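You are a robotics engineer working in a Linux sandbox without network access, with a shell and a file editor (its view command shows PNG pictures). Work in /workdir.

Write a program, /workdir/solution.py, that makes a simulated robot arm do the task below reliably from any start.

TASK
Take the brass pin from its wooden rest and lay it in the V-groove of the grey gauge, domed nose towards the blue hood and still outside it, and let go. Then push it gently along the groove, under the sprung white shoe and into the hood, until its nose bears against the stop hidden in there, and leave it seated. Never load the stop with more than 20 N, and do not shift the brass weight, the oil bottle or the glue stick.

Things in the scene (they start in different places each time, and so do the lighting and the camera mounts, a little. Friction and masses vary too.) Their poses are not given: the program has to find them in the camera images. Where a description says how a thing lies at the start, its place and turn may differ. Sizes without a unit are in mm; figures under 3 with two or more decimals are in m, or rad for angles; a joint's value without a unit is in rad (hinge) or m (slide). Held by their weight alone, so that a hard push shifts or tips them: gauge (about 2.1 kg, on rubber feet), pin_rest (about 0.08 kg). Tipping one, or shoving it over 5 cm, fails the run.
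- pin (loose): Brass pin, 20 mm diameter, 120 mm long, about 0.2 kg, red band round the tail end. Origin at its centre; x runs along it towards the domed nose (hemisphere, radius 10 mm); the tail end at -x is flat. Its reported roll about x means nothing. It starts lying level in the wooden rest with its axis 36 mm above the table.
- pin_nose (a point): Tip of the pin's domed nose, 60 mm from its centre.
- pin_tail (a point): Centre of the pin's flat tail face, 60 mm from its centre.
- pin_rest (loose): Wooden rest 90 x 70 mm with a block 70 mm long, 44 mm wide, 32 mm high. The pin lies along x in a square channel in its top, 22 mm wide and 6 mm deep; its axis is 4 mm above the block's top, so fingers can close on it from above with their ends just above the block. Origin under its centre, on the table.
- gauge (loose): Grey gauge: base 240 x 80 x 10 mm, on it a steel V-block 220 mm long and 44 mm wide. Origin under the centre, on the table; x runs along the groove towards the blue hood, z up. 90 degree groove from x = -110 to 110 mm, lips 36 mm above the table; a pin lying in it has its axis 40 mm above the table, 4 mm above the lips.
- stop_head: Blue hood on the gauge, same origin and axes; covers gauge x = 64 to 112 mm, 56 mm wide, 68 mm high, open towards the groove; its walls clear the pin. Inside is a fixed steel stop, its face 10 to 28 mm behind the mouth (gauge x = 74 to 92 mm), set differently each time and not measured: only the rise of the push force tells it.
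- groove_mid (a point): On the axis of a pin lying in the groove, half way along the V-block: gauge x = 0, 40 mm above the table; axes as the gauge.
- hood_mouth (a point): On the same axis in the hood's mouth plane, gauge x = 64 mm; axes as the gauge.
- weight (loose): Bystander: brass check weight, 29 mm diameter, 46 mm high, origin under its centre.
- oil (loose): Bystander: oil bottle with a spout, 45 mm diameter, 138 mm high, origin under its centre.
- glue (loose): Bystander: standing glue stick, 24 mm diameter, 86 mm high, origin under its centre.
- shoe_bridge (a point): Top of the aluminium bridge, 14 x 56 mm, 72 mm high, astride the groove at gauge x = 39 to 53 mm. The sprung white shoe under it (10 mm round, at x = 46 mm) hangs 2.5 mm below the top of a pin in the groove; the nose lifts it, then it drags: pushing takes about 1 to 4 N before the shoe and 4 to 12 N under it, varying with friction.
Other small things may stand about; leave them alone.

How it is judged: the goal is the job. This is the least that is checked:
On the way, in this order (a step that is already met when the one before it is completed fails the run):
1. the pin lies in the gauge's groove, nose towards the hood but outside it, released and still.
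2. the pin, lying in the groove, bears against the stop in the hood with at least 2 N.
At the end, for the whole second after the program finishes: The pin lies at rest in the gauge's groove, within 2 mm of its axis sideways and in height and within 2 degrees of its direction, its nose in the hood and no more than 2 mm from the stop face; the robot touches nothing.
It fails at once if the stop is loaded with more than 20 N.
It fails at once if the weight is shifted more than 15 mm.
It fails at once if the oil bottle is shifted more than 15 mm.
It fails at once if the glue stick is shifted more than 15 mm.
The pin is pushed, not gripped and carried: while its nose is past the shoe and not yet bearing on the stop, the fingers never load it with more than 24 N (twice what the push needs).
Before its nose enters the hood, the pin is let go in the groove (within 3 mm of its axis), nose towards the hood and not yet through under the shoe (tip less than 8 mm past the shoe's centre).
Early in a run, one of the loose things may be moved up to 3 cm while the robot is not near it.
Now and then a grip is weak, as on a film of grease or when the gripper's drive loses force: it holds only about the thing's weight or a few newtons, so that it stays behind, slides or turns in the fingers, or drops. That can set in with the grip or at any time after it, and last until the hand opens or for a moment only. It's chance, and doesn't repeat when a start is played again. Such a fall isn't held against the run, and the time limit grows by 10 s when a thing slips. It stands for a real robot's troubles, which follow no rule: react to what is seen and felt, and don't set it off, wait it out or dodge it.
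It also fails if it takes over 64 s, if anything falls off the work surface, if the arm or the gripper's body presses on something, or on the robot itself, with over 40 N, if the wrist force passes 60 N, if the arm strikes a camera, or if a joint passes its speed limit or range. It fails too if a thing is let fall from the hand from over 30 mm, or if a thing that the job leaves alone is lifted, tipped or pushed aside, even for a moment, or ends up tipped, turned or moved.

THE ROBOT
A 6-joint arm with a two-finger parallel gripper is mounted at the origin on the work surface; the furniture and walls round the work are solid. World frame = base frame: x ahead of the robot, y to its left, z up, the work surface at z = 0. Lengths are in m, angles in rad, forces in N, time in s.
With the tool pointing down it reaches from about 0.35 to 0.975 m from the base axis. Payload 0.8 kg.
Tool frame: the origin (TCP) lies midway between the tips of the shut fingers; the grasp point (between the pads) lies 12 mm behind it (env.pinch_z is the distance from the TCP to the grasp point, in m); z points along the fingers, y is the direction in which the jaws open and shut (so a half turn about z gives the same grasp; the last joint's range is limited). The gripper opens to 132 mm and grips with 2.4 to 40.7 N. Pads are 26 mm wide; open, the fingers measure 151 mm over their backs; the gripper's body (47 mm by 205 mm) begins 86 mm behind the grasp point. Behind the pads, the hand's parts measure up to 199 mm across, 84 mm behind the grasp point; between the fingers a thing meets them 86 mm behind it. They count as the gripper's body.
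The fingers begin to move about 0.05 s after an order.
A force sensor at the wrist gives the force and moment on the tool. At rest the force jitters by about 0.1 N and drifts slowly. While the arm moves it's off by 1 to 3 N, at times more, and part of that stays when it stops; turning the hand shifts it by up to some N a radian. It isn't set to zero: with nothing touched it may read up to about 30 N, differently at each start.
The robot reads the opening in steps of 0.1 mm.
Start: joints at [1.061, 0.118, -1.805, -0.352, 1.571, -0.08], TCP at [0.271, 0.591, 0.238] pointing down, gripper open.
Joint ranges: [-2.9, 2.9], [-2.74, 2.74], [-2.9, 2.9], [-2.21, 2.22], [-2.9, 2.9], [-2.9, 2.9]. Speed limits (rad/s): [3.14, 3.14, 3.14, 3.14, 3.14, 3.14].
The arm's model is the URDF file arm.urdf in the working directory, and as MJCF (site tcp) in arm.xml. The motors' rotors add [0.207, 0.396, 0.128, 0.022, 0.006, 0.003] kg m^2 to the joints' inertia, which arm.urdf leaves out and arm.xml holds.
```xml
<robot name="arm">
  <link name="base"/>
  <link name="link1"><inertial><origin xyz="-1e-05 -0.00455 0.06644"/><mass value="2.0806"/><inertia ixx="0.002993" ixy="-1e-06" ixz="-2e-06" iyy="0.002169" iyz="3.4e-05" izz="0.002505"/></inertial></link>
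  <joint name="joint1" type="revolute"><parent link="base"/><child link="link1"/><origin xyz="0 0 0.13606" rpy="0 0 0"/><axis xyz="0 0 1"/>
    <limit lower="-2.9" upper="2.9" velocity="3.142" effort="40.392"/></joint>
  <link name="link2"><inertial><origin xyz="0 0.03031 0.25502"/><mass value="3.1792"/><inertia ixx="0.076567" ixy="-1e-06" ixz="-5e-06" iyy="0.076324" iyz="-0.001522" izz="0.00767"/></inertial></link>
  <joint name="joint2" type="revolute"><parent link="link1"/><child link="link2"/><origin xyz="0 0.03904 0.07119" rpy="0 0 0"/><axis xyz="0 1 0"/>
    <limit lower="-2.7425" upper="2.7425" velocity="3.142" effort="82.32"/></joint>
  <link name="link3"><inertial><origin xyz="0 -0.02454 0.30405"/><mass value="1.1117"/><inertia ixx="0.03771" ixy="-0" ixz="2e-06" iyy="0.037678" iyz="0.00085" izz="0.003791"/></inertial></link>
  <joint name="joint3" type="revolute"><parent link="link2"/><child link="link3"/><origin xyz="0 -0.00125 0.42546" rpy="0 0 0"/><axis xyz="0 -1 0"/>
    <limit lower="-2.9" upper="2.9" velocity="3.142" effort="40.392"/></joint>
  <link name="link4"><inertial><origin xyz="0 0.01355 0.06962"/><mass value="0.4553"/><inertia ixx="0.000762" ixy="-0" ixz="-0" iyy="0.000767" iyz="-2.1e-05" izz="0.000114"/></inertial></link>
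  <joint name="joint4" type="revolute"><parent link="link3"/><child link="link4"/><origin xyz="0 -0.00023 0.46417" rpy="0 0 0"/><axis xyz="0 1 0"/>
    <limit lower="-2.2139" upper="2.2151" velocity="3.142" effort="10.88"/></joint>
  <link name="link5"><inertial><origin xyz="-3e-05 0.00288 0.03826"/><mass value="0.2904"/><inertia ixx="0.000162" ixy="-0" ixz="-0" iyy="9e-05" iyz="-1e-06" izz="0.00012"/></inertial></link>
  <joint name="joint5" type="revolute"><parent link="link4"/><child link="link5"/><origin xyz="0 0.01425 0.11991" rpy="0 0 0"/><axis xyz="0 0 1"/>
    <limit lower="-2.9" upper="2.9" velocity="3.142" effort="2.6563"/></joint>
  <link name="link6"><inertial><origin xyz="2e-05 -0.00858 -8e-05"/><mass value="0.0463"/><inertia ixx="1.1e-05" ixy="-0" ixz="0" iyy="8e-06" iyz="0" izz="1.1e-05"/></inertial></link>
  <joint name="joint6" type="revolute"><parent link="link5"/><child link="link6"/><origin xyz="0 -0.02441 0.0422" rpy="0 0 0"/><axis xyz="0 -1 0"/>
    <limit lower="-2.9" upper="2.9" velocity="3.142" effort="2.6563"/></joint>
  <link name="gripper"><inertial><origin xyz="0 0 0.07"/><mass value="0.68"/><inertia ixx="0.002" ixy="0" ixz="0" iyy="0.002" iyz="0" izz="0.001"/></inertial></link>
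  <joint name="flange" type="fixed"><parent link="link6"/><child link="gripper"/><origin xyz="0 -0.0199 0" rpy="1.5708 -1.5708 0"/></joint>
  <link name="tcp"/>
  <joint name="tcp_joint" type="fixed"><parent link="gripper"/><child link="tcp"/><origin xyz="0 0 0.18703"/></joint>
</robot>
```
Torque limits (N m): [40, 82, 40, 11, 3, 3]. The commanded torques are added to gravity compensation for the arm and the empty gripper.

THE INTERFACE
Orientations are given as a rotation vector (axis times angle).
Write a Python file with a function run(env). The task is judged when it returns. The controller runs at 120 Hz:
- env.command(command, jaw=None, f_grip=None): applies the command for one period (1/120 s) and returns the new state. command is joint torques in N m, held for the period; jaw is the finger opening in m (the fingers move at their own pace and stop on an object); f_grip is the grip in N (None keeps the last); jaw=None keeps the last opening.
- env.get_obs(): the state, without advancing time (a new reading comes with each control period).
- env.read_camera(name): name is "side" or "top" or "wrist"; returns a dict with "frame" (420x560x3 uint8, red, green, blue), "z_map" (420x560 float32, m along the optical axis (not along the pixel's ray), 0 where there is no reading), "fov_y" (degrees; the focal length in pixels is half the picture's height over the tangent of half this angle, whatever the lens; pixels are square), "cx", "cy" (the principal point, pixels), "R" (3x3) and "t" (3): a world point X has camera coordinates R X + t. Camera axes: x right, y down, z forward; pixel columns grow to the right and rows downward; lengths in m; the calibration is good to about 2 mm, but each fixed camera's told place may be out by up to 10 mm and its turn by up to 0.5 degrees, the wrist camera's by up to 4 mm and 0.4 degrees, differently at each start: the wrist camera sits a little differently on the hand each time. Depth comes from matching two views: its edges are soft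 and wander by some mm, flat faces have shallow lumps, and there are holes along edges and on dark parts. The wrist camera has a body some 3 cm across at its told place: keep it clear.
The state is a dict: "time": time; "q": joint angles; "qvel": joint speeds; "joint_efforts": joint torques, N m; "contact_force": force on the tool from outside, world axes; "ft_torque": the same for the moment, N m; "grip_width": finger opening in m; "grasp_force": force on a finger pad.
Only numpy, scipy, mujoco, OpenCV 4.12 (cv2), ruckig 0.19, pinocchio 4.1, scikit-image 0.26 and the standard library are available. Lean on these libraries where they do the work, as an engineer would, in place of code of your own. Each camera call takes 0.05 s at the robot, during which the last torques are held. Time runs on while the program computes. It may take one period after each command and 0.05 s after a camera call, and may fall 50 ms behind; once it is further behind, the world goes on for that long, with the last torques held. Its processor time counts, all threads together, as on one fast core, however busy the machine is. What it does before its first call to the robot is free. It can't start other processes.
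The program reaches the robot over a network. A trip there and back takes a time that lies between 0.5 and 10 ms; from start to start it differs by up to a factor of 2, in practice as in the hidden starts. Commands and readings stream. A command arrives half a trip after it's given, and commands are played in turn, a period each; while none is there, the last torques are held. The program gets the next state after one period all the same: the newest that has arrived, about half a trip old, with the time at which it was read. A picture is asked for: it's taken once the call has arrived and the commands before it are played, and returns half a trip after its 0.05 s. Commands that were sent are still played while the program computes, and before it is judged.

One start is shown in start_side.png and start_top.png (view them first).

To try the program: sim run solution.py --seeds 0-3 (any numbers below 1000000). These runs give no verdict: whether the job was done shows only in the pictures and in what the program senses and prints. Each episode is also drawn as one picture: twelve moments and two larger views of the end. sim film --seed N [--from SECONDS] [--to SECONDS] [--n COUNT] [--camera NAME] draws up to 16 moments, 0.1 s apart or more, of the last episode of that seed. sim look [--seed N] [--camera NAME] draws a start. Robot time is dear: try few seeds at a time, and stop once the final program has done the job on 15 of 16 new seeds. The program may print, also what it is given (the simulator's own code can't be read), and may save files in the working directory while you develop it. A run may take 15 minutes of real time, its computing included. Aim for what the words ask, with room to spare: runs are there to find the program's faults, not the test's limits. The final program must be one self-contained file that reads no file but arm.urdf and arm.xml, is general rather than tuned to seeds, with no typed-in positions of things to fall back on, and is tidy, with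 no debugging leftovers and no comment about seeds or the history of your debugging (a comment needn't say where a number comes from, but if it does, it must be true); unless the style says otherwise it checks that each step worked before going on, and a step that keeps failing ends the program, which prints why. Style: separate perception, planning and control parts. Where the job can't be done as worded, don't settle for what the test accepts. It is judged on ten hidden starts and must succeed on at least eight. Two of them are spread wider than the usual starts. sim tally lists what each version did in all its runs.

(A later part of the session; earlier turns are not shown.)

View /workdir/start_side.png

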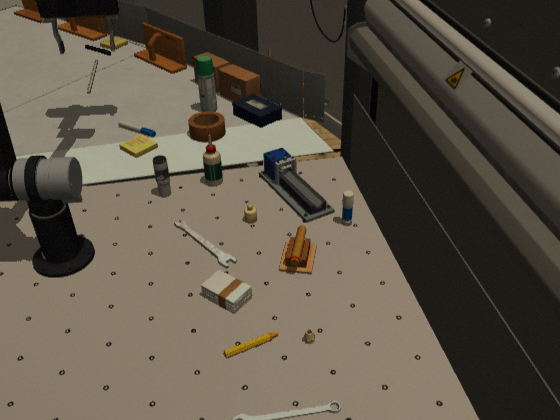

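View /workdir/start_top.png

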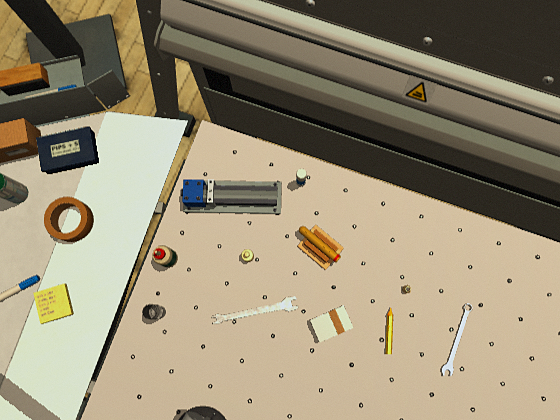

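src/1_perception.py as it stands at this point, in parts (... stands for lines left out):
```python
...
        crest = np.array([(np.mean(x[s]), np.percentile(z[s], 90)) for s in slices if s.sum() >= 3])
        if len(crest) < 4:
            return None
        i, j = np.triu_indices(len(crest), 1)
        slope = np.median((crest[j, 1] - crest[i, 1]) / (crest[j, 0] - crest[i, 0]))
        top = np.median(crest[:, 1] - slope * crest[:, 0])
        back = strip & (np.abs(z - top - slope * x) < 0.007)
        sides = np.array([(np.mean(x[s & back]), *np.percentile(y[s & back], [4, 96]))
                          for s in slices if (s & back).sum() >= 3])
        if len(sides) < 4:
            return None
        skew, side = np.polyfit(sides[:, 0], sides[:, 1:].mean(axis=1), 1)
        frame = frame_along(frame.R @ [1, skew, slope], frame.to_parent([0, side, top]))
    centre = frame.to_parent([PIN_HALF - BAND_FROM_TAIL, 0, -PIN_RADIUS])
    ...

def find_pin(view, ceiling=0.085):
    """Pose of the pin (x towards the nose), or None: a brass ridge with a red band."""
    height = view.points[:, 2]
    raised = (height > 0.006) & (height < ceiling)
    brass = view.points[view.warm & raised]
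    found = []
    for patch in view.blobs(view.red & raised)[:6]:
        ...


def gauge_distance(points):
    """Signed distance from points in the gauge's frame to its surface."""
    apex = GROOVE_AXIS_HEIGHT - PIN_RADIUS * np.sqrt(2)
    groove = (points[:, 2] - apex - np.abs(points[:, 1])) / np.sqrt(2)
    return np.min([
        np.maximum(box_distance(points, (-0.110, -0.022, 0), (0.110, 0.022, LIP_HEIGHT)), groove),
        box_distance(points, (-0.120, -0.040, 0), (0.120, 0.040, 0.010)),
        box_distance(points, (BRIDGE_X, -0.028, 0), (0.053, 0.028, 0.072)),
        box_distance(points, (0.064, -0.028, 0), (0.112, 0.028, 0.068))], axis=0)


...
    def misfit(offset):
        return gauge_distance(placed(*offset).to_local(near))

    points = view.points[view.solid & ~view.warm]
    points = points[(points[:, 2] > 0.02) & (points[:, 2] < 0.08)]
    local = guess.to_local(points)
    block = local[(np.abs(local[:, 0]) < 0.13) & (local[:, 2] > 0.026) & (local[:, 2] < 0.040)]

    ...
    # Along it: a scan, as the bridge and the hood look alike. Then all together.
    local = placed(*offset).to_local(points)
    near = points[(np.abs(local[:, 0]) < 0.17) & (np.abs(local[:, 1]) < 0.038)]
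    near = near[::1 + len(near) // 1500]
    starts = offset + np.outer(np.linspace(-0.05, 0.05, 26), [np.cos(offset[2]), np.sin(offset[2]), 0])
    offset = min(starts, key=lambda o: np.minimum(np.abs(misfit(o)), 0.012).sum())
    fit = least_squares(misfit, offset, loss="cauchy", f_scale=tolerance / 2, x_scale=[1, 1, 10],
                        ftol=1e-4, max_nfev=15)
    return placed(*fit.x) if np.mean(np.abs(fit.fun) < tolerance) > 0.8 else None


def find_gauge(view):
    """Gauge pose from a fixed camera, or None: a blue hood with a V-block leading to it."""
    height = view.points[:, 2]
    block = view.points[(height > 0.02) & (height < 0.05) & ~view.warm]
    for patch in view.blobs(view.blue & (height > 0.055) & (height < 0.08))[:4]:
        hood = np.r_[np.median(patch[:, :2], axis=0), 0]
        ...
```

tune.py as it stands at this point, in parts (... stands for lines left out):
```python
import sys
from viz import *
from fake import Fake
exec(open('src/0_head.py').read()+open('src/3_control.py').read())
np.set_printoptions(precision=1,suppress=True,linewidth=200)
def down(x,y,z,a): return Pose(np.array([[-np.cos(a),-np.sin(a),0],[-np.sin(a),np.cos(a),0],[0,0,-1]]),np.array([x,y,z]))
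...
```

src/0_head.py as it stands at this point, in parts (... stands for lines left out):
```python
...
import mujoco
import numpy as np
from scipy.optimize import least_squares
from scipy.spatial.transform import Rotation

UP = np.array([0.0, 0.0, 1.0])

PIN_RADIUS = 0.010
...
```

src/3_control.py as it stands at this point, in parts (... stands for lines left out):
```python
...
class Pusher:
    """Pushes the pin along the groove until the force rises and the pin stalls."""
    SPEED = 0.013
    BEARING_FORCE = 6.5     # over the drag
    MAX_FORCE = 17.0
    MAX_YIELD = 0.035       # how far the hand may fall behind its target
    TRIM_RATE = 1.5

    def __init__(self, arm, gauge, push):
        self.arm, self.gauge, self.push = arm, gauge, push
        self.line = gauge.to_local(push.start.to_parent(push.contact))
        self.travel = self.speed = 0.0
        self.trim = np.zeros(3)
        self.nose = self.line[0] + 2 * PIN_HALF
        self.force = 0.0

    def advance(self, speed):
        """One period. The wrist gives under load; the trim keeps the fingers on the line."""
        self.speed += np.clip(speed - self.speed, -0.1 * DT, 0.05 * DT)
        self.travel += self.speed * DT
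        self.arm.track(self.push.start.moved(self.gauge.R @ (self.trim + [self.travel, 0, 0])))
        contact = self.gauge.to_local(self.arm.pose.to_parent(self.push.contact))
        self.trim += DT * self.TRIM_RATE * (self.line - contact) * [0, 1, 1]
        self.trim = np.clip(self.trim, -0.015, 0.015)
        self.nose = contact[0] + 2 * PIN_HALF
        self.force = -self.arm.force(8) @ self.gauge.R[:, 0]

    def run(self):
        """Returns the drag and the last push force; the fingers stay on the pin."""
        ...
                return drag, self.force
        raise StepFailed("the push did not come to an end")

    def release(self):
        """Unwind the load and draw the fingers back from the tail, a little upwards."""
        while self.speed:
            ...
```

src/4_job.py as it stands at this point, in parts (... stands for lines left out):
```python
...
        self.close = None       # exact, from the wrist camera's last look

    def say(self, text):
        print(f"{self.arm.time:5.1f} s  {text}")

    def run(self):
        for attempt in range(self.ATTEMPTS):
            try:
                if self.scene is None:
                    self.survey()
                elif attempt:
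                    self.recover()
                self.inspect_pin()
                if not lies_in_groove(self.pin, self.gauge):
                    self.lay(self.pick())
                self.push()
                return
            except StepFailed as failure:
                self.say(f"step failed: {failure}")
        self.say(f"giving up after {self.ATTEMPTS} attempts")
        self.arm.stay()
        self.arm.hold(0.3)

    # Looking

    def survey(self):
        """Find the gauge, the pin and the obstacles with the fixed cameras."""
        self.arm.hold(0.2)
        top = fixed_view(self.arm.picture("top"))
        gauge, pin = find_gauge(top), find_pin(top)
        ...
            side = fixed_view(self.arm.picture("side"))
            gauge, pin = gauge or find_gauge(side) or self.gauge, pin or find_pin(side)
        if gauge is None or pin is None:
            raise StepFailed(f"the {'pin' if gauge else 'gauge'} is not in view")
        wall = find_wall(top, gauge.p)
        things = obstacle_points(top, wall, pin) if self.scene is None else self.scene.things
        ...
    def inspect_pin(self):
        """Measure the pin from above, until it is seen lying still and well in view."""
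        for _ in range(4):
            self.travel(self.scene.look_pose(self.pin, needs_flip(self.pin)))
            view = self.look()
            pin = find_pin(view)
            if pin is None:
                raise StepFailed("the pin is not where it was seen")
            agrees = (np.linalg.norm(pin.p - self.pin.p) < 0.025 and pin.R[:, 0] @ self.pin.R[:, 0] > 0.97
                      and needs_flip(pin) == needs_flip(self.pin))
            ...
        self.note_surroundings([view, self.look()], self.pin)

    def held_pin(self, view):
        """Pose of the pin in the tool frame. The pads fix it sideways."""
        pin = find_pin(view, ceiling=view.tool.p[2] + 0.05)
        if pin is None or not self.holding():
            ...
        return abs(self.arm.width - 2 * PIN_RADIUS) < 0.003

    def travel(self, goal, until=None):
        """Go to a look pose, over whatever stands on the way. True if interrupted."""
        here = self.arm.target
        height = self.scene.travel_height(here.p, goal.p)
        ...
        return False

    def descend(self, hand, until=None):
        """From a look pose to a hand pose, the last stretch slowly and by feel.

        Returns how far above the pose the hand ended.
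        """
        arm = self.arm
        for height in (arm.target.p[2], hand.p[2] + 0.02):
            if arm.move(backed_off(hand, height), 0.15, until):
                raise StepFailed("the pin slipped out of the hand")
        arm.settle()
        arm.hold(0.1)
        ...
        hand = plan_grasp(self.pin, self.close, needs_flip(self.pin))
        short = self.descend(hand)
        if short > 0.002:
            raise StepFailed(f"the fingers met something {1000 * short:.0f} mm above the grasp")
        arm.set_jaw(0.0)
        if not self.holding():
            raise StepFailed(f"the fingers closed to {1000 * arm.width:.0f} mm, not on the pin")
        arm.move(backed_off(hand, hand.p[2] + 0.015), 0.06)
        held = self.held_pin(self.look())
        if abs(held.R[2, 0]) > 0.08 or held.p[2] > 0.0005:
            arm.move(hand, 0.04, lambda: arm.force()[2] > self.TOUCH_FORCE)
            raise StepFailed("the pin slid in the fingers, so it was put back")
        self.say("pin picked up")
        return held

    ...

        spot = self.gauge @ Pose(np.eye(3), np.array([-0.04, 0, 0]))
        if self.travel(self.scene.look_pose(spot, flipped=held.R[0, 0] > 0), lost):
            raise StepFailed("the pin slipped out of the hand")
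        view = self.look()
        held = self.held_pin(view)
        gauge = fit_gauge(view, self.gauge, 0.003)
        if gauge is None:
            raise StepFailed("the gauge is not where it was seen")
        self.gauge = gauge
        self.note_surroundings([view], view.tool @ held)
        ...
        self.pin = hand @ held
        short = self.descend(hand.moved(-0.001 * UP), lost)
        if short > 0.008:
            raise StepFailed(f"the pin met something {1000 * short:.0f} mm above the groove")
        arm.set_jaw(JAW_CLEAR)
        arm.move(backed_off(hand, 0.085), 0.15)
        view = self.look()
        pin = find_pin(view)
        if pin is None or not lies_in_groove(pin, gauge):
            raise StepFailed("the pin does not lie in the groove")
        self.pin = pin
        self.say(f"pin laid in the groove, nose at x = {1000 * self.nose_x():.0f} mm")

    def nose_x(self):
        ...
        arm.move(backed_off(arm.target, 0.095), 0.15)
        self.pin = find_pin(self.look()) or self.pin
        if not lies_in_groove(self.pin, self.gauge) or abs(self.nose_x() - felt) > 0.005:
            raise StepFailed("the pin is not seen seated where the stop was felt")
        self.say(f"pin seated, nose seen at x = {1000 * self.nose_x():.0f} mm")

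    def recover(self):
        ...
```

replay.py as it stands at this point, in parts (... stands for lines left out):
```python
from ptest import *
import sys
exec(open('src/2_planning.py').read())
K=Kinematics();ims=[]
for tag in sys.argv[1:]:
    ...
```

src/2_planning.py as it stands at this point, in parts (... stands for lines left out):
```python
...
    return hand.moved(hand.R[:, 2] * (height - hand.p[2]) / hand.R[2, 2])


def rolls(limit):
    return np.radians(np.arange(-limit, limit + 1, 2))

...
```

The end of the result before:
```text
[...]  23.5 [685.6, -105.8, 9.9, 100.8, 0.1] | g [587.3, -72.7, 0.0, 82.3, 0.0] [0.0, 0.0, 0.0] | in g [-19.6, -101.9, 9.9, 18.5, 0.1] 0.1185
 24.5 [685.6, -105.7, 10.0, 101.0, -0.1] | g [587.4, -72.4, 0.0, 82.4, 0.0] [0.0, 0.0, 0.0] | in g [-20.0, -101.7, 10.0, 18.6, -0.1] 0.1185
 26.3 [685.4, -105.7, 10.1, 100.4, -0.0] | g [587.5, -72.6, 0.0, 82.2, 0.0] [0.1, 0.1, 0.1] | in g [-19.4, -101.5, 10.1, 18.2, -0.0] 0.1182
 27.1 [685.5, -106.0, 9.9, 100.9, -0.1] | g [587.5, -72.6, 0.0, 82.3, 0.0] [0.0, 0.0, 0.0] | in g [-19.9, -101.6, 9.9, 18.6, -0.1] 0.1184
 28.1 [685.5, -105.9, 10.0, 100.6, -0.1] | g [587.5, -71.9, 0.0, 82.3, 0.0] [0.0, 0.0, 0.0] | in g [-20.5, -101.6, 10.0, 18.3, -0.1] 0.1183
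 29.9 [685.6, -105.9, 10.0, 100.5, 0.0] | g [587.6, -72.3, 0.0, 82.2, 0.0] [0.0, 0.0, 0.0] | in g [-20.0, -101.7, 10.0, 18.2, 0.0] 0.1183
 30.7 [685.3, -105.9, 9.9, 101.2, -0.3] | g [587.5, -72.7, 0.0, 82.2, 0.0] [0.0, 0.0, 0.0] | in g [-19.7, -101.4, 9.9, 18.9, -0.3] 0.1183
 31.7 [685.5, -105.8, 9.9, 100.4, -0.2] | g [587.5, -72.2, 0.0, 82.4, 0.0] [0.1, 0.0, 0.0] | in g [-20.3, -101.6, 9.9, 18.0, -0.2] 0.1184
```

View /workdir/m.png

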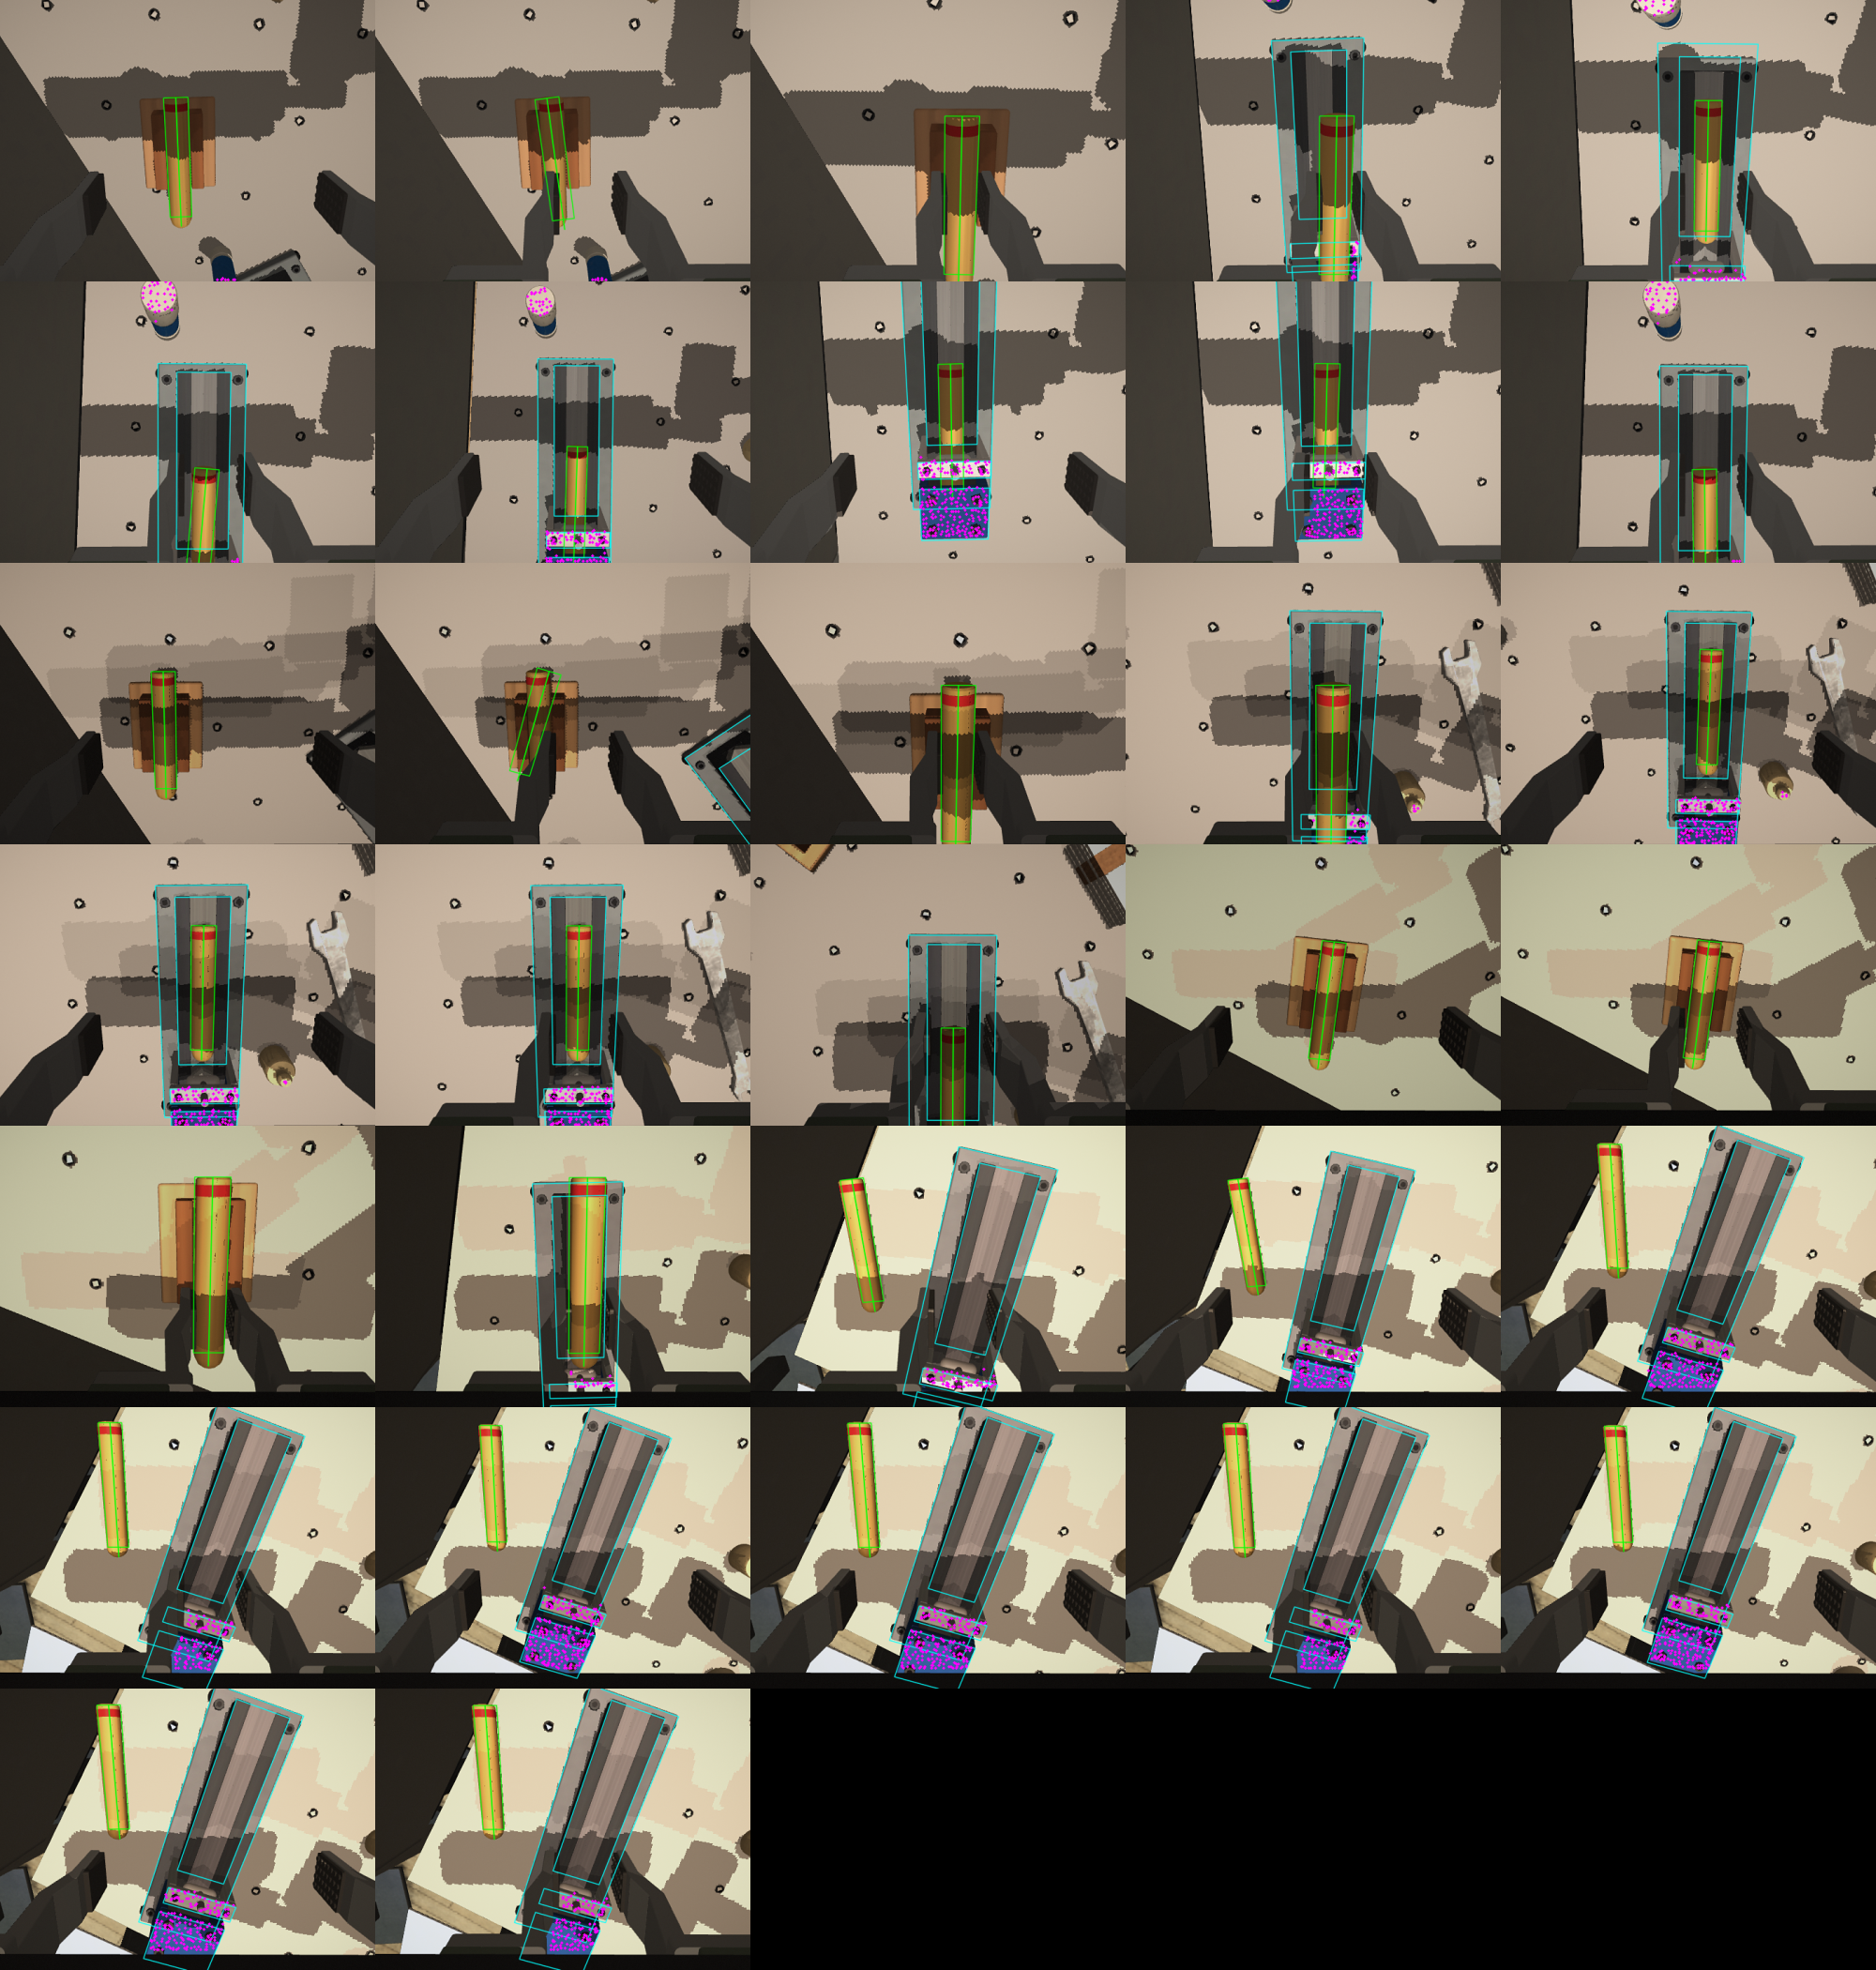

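```bash
cd /workdir; python - <<'E'
s=open('src/1_perception.py').read()
def rep(a,b):
    global s
    assert a in s,a
    s=s.replace(a,b)
rep('''to its surface."""''','''to its surface or the table."""''')
rep('''(-0.110, -0.022, 0)''','(-0.110, -0.022, -1)');rep('(-0.120, -0.040, 0)','(-0.120, -0.040, -1)');rep('(BRIDGE_X, -0.028, 0)','(BRIDGE_X, -0.028, -1)');rep('(0.064, -0.028, 0)','(0.064, -0.028, -1)')
rep('''    return np.min([
''','''    return np.min([
        points[:, 2],
''')
rep('''    points = view.points[view.solid & ~view.warm]
    points = points[(points[:, 2] > 0.02) & (points[:, 2] < 0.08)]
''','''    height = view.points[:, 2]
    points = view.points[view.solid & (height > -0.01) & (height < 0.08) & ~(view.warm & (height > 0.015))]
''')
rep("< 0.038)]\n    near = near[::1 + len(near) // 1500]","< 0.048)]\n    near = near[::1 + len(near) // 2000]")
rep("np.mean(np.abs(fit.fun) < tolerance) > 0.8","np.mean(np.abs(fit.fun[near[:, 2] > 0.02]) < tolerance) > 0.8")
rep('''        i, j = np.triu_indices(len(crest), 1)
        slope = np.median((crest[j, 1] - crest[i, 1]) / (crest[j, 0] - crest[i, 0]))
        top = np.median(crest[:, 1] - slope * crest[:, 0])
''','''        slope, top = siegelslopes(crest[:, 1], crest[:, 0])
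''')
rep("skew, side = np.polyfit(sides[:, 0], sides[:, 1:].mean(axis=1), 1)","skew, side = siegelslopes(sides[:, 1:].mean(axis=1), sides[:, 0])")
open('src/1_perception.py','w').write(s)
s=open('src/0_head.py').read()
rep("import Rotation\n","import Rotation\nfrom scipy.stats import siegelslopes\n")
open('src/0_head.py','w').write(s)

s=open('src/3_control.py').read()
rep("    TRIM_RATE = 1.5\n","    TRIM_RATE = 1.5\n    GIVE = 0.001            # m/s per N across the groove\n")
rep('''"""One period. The wrist gives under load; the trim keeps the fingers on the line."""''','''"""One period. The wrist bends under load: a trim keeps the fingers on the line,
        but gives way to forces across it, which would bind the pin."""''')
rep('''        self.trim += DT * self.TRIM_RATE * (self.line - contact) * [0, 1, 1]
''','''        force = self.arm.force(8) @ self.gauge.R
        self.trim += DT * (self.TRIM_RATE * (self.line - contact) + self.GIVE * force) * [0, 1, 1]
''')
rep("        self.force = -self.arm.force(8) @ self.gauge.R[:, 0]\n","        self.force = -force[0]\n")
i=s.index('    def run(self):');j=s.index('    def release')
s=s[:i]+'''    def run(self):
        """Push until the pin bears on the stop; the fingers stay on its tail."""
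        drags, noses = [], deque(maxlen=round(0.6 / DT))
        deadline = self.arm.time + 14
        while self.arm.time < deadline:
            in_reach = self.nose > STOP_X[0] - 0.004
            if self.nose > 0.060 and not in_reach and self.force > 1:
                drags.append(self.force)
                self.drag = np.median(drags)
            limit = min(self.drag + self.BEARING_FORCE, self.MAX_FORCE) if in_reach else self.MAX_FORCE
            behind = self.line[0] + self.travel + 2 * PIN_HALF - self.nose
            headroom = min((limit - self.force) / 2, (self.MAX_YIELD - behind) / 0.003)
            self.advance(self.SPEED * np.clip(headroom, -1, 1))
            noses.append(self.nose)
            if self.nose > STOP_X[1] + 0.010:
                raise StepFailed("the fingers went past the stop's range without meeting it")
            if headroom < 0.4 and len(noses) == noses.maxlen and noses[-1] - noses[0] < 0.001:
                if not in_reach or self.force < self.drag + 2.5:
                    raise StepFailed(f"the pin stuck at x = {1000 * self.nose:.0f} mm under {self.force:.1f} N")
                return
        raise StepFailed("the push did not come to an end")

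'''+s[j:]
rep("        self.force = 0.0\n","        self.force = 0.0\n        self.drag = self.USUAL_DRAG\n")
rep("    BEARING_FORCE = 6.5     # over the drag\n","    USUAL_DRAG = 8.0        # stands in until the drag under the shoe is measured\n    BEARING_FORCE = 7.5     # over the drag\n")
rep("MAX_YIELD = 0.035","MAX_YIELD = 0.045")
open('src/3_control.py','w').write(s)
E
cat > src/4_job.py <<'E'
# ------------------------------------------------------------------------- the job

def lies_in_groove(pin, gauge):
    """Whether both ends are on the groove's axis; a nose under the bridge must be."""
    tail, nose = (gauge.inverse() @ pin).to_parent([[-PIN_HALF, 0, 0], [PIN_HALF, 0, 0]])

    def off_axis(point):
        return np.hypot(point[1], point[2] - GROOVE_AXIS_HEIGHT)

    return (nose[0] - tail[0] > 0.115 and 0.0 < nose[0] + 0.03 < STOP_X[1] + 0.04 and off_axis(tail) < 0.004
            and (off_axis(nose) < 0.004 or nose[0] > BRIDGE_X + 0.015))


class Job:
    ATTEMPTS = 4
    TOUCH_FORCE = 4.0
    KNOCK_FORCE = 9.0

    def __init__(self, env):
        self.arm = Arm(env, Kinematics())
        self.wrist = None
        self.pin = self.gauge = self.grasp = None
        self.scene = None       # coarse, from the top camera
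        self.close = None       # exact, from the wrist camera

    def say(self, text):
        print(f"{self.arm.time:5.1f} s  {text}")

    def run(self):
        for attempt in range(self.ATTEMPTS):
            try:
                if self.scene is None:
                    self.survey()
                    self.inspect_pin(0.025)
                else:
                    self.recover()
                    self.inspect_pin(0.002)
                if not lies_in_groove(self.pin, self.gauge):
                    self.lay(self.pick())
                self.push()
                return
            except StepFailed as failure:
                self.say(f"attempt {attempt + 1} failed: {failure}")
        self.say("giving up")
        self.arm.stay()
        self.arm.hold(0.3)

    # Looking

    def survey(self):
        """Find the gauge, the pin and the obstacles with the fixed cameras."""
        self.arm.hold(0.2)
        top = fixed_view(self.arm.picture("top"))
        gauge, pin = find_gauge(top), find_pin(top)
        if gauge is None or pin is None:
            side = fixed_view(self.arm.picture("side"))
            gauge, pin = gauge or self.gauge or find_gauge(side), pin or find_pin(side)
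        if gauge is None or pin is None:
            raise StepFailed(f"the {'pin' if gauge else 'gauge'} is not in view")
        self.gauge, self.pin = gauge, pin
        if self.scene is None:
            wall = find_wall(top, gauge.p)
            self.scene = Surroundings(wall, obstacle_points(top, wall, pin))

    def look(self):
        self.arm.settle(0.002, 0.5)
        shot = self.arm.picture("wrist")
        if self.wrist is None:
            self.wrist = WristCamera(shot, self.arm.pose, self.arm.width)
        view = self.wrist.view(shot, self.arm.width)
        self.scene.wall = self.scene.wall.refined(view)
        return view

    def note_surroundings(self, view, pin, keep=False):
        """Obstacles in a wrist view, with the tall ones that it may have missed."""
        known = self.close.things if keep else self.scene.things[self.scene.things[:, 2] > 0.1] + 0.01 * UP
        self.close = Surroundings(self.scene.wall, np.vstack([known, obstacle_points(view, self.scene.wall, pin)]))

    def inspect_pin(self, tolerance):
        """Measure the pin from above, until it is within a tolerance of the last sighting."""
        for _ in range(6):
            self.travel(self.scene.look_pose(self.pin, needs_flip(self.pin)))
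            view = self.look()
            before, pin = self.pin, find_pin(view)
            if pin is None:
                raise StepFailed("the pin is not where it was seen")
            self.pin = resting_pose(pin)
            if (np.linalg.norm(pin.p - before.p) < tolerance and pin.R[:, 0] @ before.R[:, 0] > 0.97
                    and needs_flip(pin) == needs_flip(before)):
                break
        else:
            raise StepFailed("the pin does not lie still")
        if np.all(np.abs(self.gauge.to_local(pin.p)[:2]) < (0.12, 0.05)):
            self.gauge = fit_gauge(view, self.gauge, 0.003) or self.gauge
        self.note_surroundings(view, self.pin)
        # A second look, with the fingers moved, shows what they hid.
        self.arm.set_jaw(JAW_CLEAR)
        self.note_surroundings(self.look(), self.pin, keep=True)

    def held_pin(self, view):
        """Pose of the pin in the tool frame. The pads fix it sideways."""
        pin = find_pin(view, ceiling=view.tool.p[2] + 0.05)
        seen = view.tool.inverse() @ pin if pin and self.holding() else None
        if seen is None or abs(seen.p[1]) > 0.005 or abs(seen.p[2]) > 0.02:
            raise StepFailed("the pin is not seen between the fingers")
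        x = unit(seen.R[:, 0] * [1, 0, abs(seen.R[2, 0]) > 0.02])
        y = unit(np.cross(-UP, x))
        return Pose(np.column_stack([x, y, np.cross(x, y)]), seen.p * [1, 0, 1])

    def nose_x(self):
        return self.gauge.to_local(self.pin.to_parent([-PIN_HALF, 0, 0]))[0] + 2 * PIN_HALF

    # Moving

    def holding(self):
        return self.arm.jaw == 0 and abs(self.arm.width - 2 * PIN_RADIUS) < 0.003

    def move(self, goal, speed, until=lambda: False):
        """Move; if the pin is in the hand, stop and fail as soon as it is lost."""
        carrying = self.holding()
        stopped = self.arm.move(goal, speed, lambda: (carrying and not self.holding()) or until())
        if carrying and not self.holding():
            raise StepFailed("the pin slipped out of the hand")
        return stopped

    def travel(self, goal):
        """Go to a look pose, over whatever stands on the way."""
        here = self.arm.target
        height = self.scene.travel_height(here.p, goal.p)
        route = [backed_off(here, height)] if here.p[2] < height - 0.01 else []
        standoff = min(0, self.scene.wall.gap(here.p) - LOOK_WALL_GAP + 0.015)
        if standoff < 0 and here.R[:, 0] @ goal.R[:, 0] < 0.5:
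            route.append((route or [here])[-1].moved(standoff * self.scene.wall.normal))
        if goal.p[2] < height - 0.01:
            route.append(backed_off(goal, height))
        for pose in route + [goal]:
            self.move(pose, 0.35 if self.holding() else 0.7)

    def touching(self):
        return self.arm.force()[2] > self.TOUCH_FORCE

    def descend(self, hand):
        """From a look pose to a hand pose, the last stretch slowly and by feel.

        Returns how far above the pose the hand ended.
        """
        arm = self.arm
        self.move(backed_off(hand, arm.target.p[2]), 0.1)
        arm.tare()
        if not self.move(backed_off(hand, hand.p[2] + 0.018), 0.1, lambda: arm.force()[2] > self.KNOCK_FORCE):
            arm.settle()
            arm.tare()
            self.move(hand, 0.03, self.touching)
        arm.hold(0.15)
        return arm.pose.p[2] - hand.p[2]

    # Steps

    def pick(self):
        """Pinch the pin and lift it. Returns its pose in the hand."""
        arm = self.arm
        self.grasp = plan_grasp(self.pin, self.close, needs_flip(self.pin))
        short = self.descend(self.grasp)
        if short > 0.0015:
            raise StepFailed(f"the fingers met something {1000 * short:.0f} mm above the grasp")
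        arm.set_jaw(0.0)
        if not self.holding():
            raise StepFailed(f"the fingers closed to {1000 * arm.width:.0f} mm, not on the pin")
        self.move(backed_off(self.grasp, self.grasp.p[2] + 0.015), 0.06)
        held = self.held_pin(self.look())
        if abs(held.R[2, 0]) > 0.08 or held.p[2] > 0.0005:
            raise StepFailed("the pin slid in the fingers")
        self.say("pin picked up")
        return held

    def lower_into_groove(self, flipped):
        """Look at the gauge past the pin and lower the pin. Returns what went wrong, if anything."""
        away = -np.sign(self.scene.wall.normal @ self.gauge.R[:, 1])
        spot = self.gauge @ Pose(np.eye(3), np.array([-0.035, 0.035 * away, 0]))
        self.travel(self.scene.look_pose(spot, flipped))
        view = self.look()
        held = self.held_pin(view)
        if abs(held.R[2, 0]) > 0.25:
            raise StepFailed("the pin turned in the fingers")
        gauge = fit_gauge(view, self.gauge, 0.003)
        if gauge is None:
            return "the gauge is not where it was seen"
        self.gauge = gauge
        self.note_surroundings(view, view.tool @ held)
        hand = plan_lay(gauge, held, self.close)
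        short = self.descend(hand.moved(-0.001 * UP)) - 0.001
        if short > max(0, LIP_HEIGHT - lowest_fingertip(hand)) + 0.002:
            return f"the pin met something {1000 * short:.0f} mm above the groove"
        return None

    def lay(self, held):
        arm = self.arm
        flipped = held.R[0, 0] > 0
        trouble = self.lower_into_groove(flipped) and self.lower_into_groove(flipped)
        if trouble:
            raise StepFailed(trouble)
        arm.set_jaw(JAW_CLEAR)
        arm.move(backed_off(arm.target, LOOK_HEIGHT), 0.15, unwind=True)
        view = self.look()
        self.pin = find_pin(view)
        if self.pin is None or not lies_in_groove(self.pin, self.gauge):
            raise StepFailed("the pin does not lie in the groove")
        self.note_surroundings(view, self.pin, keep=True)
        self.say(f"pin laid in the groove, nose at x = {1000 * self.nose_x():.0f} mm")

    def push(self):
        arm = self.arm
        push = plan_push(self.gauge, self.nose_x() - 2 * PIN_HALF, self.close)
        if arm.target.R[:, 0] @ push.start.R[:, 0] < 0:
            self.travel(self.scene.look_pose(self.pin, flipped=False))
        arm.jaw = 0.0
        short = self.descend(push.start)
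        if short > 0.002:
            raise StepFailed(f"the fingers met something {1000 * short:.0f} mm above the groove")
        arm.tare()
        pusher = Pusher(arm, self.gauge, push)
        try:
            pusher.run()
            felt = pusher.nose
            self.say(f"stop met at x = {1000 * felt:.0f} mm; drag {pusher.drag:.1f} N, push {pusher.force:.1f} N")
        finally:
            pusher.release()

        arm.jaw = JAW_CLEAR
        arm.move(backed_off(arm.target, LOOK_HEIGHT + 0.01), 0.15)
        self.pin = find_pin(self.look())
        if self.pin is None or not lies_in_groove(self.pin, self.gauge) or abs(self.nose_x() - felt) > 0.004:
            raise StepFailed("the pin is not seen seated where the stop was felt")
        self.say(f"pin seated, nose seen at x = {1000 * self.nose_x():.0f} mm")

    def put_back(self):
        """Set a pin that is still in the hand down where it was taken from."""
        arm = self.arm
        if np.linalg.norm(arm.target.p - self.grasp.p) > 0.03:
            self.travel(self.scene.look_pose(self.gauge_free_frame(), self.grasp_flipped))
            self.move(backed_off(self.grasp, arm.target.p[2]), 0.1)
            arm.hold(0.2)
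            arm.tare()
        self.move(self.grasp, 0.04, self.touching)

    def recover(self):
        """Free the hand, rise and find the pin again: from here if it is near, else from afar."""
        arm = self.arm
        arm.stay()
        if self.holding():
            self.put_back()
        arm.set_jaw(JAW_CLEAR)
        here = arm.target.p
        arm.move(backed_off(arm.target, max(here[2], self.scene.travel_height(here, here) + 0.02)), 0.2)
        arm.set_jaw(JAW_FULL)
        self.pin = find_pin(self.look())
        if self.pin is None:
            aside = turn(0.8 * UP) @ unit(self.gauge.p)
            self.travel(hand_over(frame_along(np.cross(UP, aside), 0.42 * aside + 0.24 * UP)))
            self.survey()


def run(env):
    Job(env).run()
E
python - <<'E'
s=open('src/4_job.py').read()
s=s.replace("self.scene.look_pose(self.gauge_free_frame(), self.grasp_flipped)","self.scene.look_pose(self.pin, needs_flip(self.pin))").replace("0.0 < nose[0] + 0.03 < STOP_X[1] + 0.04","-0.02 < nose[0] < STOP_X[1] + 0.01")
open('src/4_job.py','w').write(s)
s=open('src/2_planning.py').read()
s=s.replace('''def rolls(''','''def lowest_fingertip(hand):
    """Height of the lowest corner of the fingers when they hold the pin."""
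    return hand.p[2] - np.abs(hand.R[2, :2]) @ [FINGER_HALF_WIDTH, PIN_RADIUS + FINGER_THICKNESS]


def rolls(''')
open('src/2_planning.py','w').write(s)
E
OMP_NUM_THREADS=1 python ptest.py | cut -c1-80; python replay.py 32263 17421 14525 | head -30
```

```text
data/s0.pkl [499.2, -446.7, 32.3, 41.5, 1.3] [571.8, -158.3, 0.0, 72.2, 0.0] [ 0
data/s1162.pkl [538.9, -294.5, 33.9, 9.8, -3.0] [453.5, -96.4, 0.0, 100.9, 0.0] 
data/s14525.pkl [481.0, -449.3, 33.8, 9.9, 0.1] [616.8, -87.6, 0.0, 81.7, 0.0] [
data/s15300.pkl [534.7, -299.5, 33.9, 67.7, -3.0] [607.4, -77.2, 0.0, 80.1, 0.0]
data/s17421.pkl [505.7, -401.6, 33.5, 47.6, 5.9] [430.3, -142.6, 0.0, 81.1, 0.0]
data/s20755.pkl [416.7, -270.0, 35.4, 46.0, 1.0] [592.2, -154.9, 0.0, 77.9, 0.0]
data/s2407.pkl [434.0, -292.9, 31.1, 37.3, -1.8] [626.1, -74.3, 0.0, 75.7, 0.0] 
data/s25050.pkl [404.1, -283.0, 33.3, 62.8, -0.0] [601.3, -134.5, 0.0, 79.1, 0.0
data/s29402.pkl [520.1, -273.7, 30.3, 45.0, 2.1] [516.4, -52.9, 0.0, 94.0, 0.0] 
data/s32571.pkl [422.5, -374.4, 34.0, 12.8, 2.0] [488.1, -169.6, 0.0, 99.7, 0.0]
data/s32855.pkl [446.1, -386.7, 33.6, 60.2, 1.5] [537.7, -92.7, 0.0, 88.0, 0.0] 
data/s40238.pkl [558.2, -239.6, 33.2, 44.6, 6.0] [486.6, -16.4, 0.0, 102.2, 0.0]
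data/s48737.pkl [503.5, -447.9, 33.2, 44.0, -0.6] [624.7, -109.9, 0.0, 72.4, 0.0
data/s72963.pkl [408.8, -343.7, 31.7, 59.3, -2.0] [565.5, -161.1, 0.0, 76.6, 0.0
data/s9455.pkl [504.5, -291.7, 33.0, 54.2, 1.9] [534.1, -38.9, 0.0, 104.9, 0.0] 
Pose(R=array([[ 1.    , -0.0017,  0.0065],
       [ 0.0017,  1.    , -0.0018],
       [-0.0065,  0.0018,  1.    ]]), p=array([-0.0022, -0.0019,  0.0009]))
[495.9, -443.8, 35.9, 45.1, 0.3] [565.2, -173.5, 0.0, 73.8, 0.0] Wall(normal=arr
[496.0, -444.2, 35.9, 45.5, 0.1] None Wall(normal=array([ 0.9407, -0.3393,  0.  
None [566.6, -172.4, 0.0, 73.5, 0.0] Wall(normal=array([ 0.9405, -0.3398,  0.   
None [566.4, -173.4, 0.0, 73.3, 0.0] Wall(normal=array([ 0.9401, -0.3409,  0.   
None [566.3, -173.1, 0.0, 73.4, 0.0] Wall(normal=array([ 0.9403, -0.3403,  0.   
None [566.2, -173.1, 0.0, 73.5, 0.0] Wall(normal=array([ 0.9403, -0.3403,  0.   
32263 [571.7, -157.2, 0.0, 71.9, 0.0]
 5.1 [495.7, -444.0, 35.8, 44.5, 0.0] | g None [None, None, None] | in g  0.1191
 6.2 [496.1, -443.5, 38.1, 45.0, 4.6] | g None [None, None, None] | in g  0.1189
 11.3 [495.6, -443.3, 49.2, 44.7, -0.0] | g None [None, None, None] | in g  0.1186
 14.7 [556.6, -183.2, 109.2, 71.9, -0.2] | g [565.8, -173.9, 0.0, 73.4, 0.0] [0.1, 0.2, 0.1] | in g [-11.5, 6.1, 109.2, -1.5, -0.2] 0.1195
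 19.6 [557.5, -202.5, 40.2, 73.4, -0.1] | g [565.8, -173.1, 0.0, 73.6, 0.0] [0.2, 0.4, 0.0] | in g [-30.6, -0.3, 40.2, -0.2, -0.1] 0.1194
 30.9 [573.9, -146.0, 40.1, 73.9, -0.5] | g [566.1, -173.8, 0.0, 73.4, 0.0] [0.9, 0.3, 0.3] | in g [29.0, 0.5, 40.1, 0.5, -0.5] 0.1194
 32.8 [574.4, -145.7, 40.9, 73.0, 1.3] | g [566.1, -173.0, 0.0, 73.6, 0.0] [0.1, 0.3, 0.3] | in g [28.4, -0.2, 40.9, -0.6, 1.3] 0.1194
 34.4 [574.8, -146.0, 41.5, 73.8, 2.3] | g [566.3, -173.1, 0.0, 73.2, 0.0] [0.2, 0.4, 0.2] | in g [28.4, -0.2, 41.5, 0.7, 2.3] 0.1194
 35.5 [574.7, -146.3, 40.2, 73.2, 0.3] | g [566.2, -172.7, 0.0, 73.5, 0.0] [0.3, 0.3, 0.4] | in g [27.7, -0.7, 40.2, -0.3, 0.3] 0.1195
 43.6 [574.0, -145.7, 40.0, 74.2, -0.3] | g [566.0, -173.8, 0.0, 73.5, 0.0] [0.4, 0.1, 0.3] | in g [29.3, 0.4, 40.0, 0.7, -0.3] 0.1194
17421 [431.0, -144.3, 0.0, 81.2, 0.0]
 5.2 [515.2, -400.8, 35.8, 42.4, 0.2] | g None [None, None, None] | in g  0.1183
 6.2 [517.7, -405.8, 33.6, 29.6, -4.6] | g [424.5, -148.7, 0.0, 80.7, 0.0] [0.1, 0.2, 0.6] | in g [-238.8, -133.4, 33.6, -51.1, -4.6] 0.1188
 11.0 [513.3, -400.8, 48.3, 42.3, -0.6] | g None [None, None, None] | in g  0.1188
 13.6 [429.5, -165.6, 107.9, 81.9, -0.4] | g [425.3, -149.0, 0.0, 80.8, 0.0] [0.1, 0.2, 1.0] | in g [-15.7, -6.8, 107.9, 1.1, -0.4] 0.1188
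 15.6 [421.2, -175.7, 40.2, 80.3, -0.0] | g [425.2, -147.9, 0.0, 81.1, 0.0] [0.7, 0.5, 0.8] | in g [-28.1, -0.3, 40.2, -0.9, -0.0] 0.1188
 16.4 [421.1, -175.7, 40.2, 80.2, -0.2] | g [425.6, -147.9, 0.0, 80.8, 0.0] [0.2, 0.3, 0.2] | in g [-28.1, -0.0, 40.2, -0.6, -0.2] 0.1188
 17.5 [421.2, -175.6, 40.3, 80.4, 0.0] | g [425.5, -148.1, 0.0, 80.9, 0.0] [0.6, 0.8, 0.7] | in g [-27.8, -0.0, 40.3, -0.6, 0.0] 0.1188
 27.8 [428.7, -129.4, 40.3, 81.3, 0.1] | g [424.9, -148.0, 0.0, 81.0, 0.0] [0.3, 0.3, 0.1] | in g [18.9, -0.9, 40.3, 0.2, 0.1] 0.1188
14525 [614.7, -88.5, 0.0, 82.2, 0.0]
 5.8 [480.5, -444.1, 35.6, 5.4, 0.3] | g None [None, None, None] | in g  0.1192
 6.8 [480.5, -444.3, 35.9, 5.3, 0.1] | g None [None, None, None] | in g  0.1192
 11.6 [479.7, -443.7, 48.7, 5.4, 0.1] | g None [None, None, None] | in g  0.1192
 15.9 [579.5, -135.6, 107.8, 82.1, 0.4] | g [587.2, -73.0, 0.0, 83.0, 0.0] [0.5, 0.6, 0.6] | in g [-63.1, 0.0, 107.8, -0.9, 0.4] 0.1188
 20.5 [685.2, -106.2, 9.7, 101.0, 0.0] | g [587.3, -72.9, 0.0, 82.4, 0.0] [0.0, 0.4, 0.1] | in g [-19.9, -101.4, 9.7, 18.6, 0.0] 0.1186
 22.3 [685.5, -106.0, 10.0, 101.3, -0.5] | g [587.3, -73.2, 0.0, 82.4, 0.0] [0.4, 0.2, 0.3] | in g [-19.6, -101.7, 10.0, 18.9, -0.5] 0.1187
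 23.5 [685.6, -105.8, 9.9, 100.9, 0.1] | g [587.3, -73.2, 0.0, 82.3, 0.0] [0.2, 0.1, 0.3] | in g [-19.2, -101.7, 9.9, 18.6, 0.1] 0.1185
 24.5 [685.4, -105.7, 9.9, 100.8, -0.2] | g [587.5, -72.8, 0.0, 82.3, 0.0] [0.2, 0.2, 0.3] | in g [-19.6, -101.5, 9.9, 18.4, -0.2] 0.1185
 26.3 [685.3, -105.7, 10.1, 100.6, -0.1] | g [587.5, -72.8, 0.0, 82.3, 0.0] [0.2, 0.0, 0.2] | in g [-19.5, -101.3, 10.1, 18.3, -0.1] 0.1182
```

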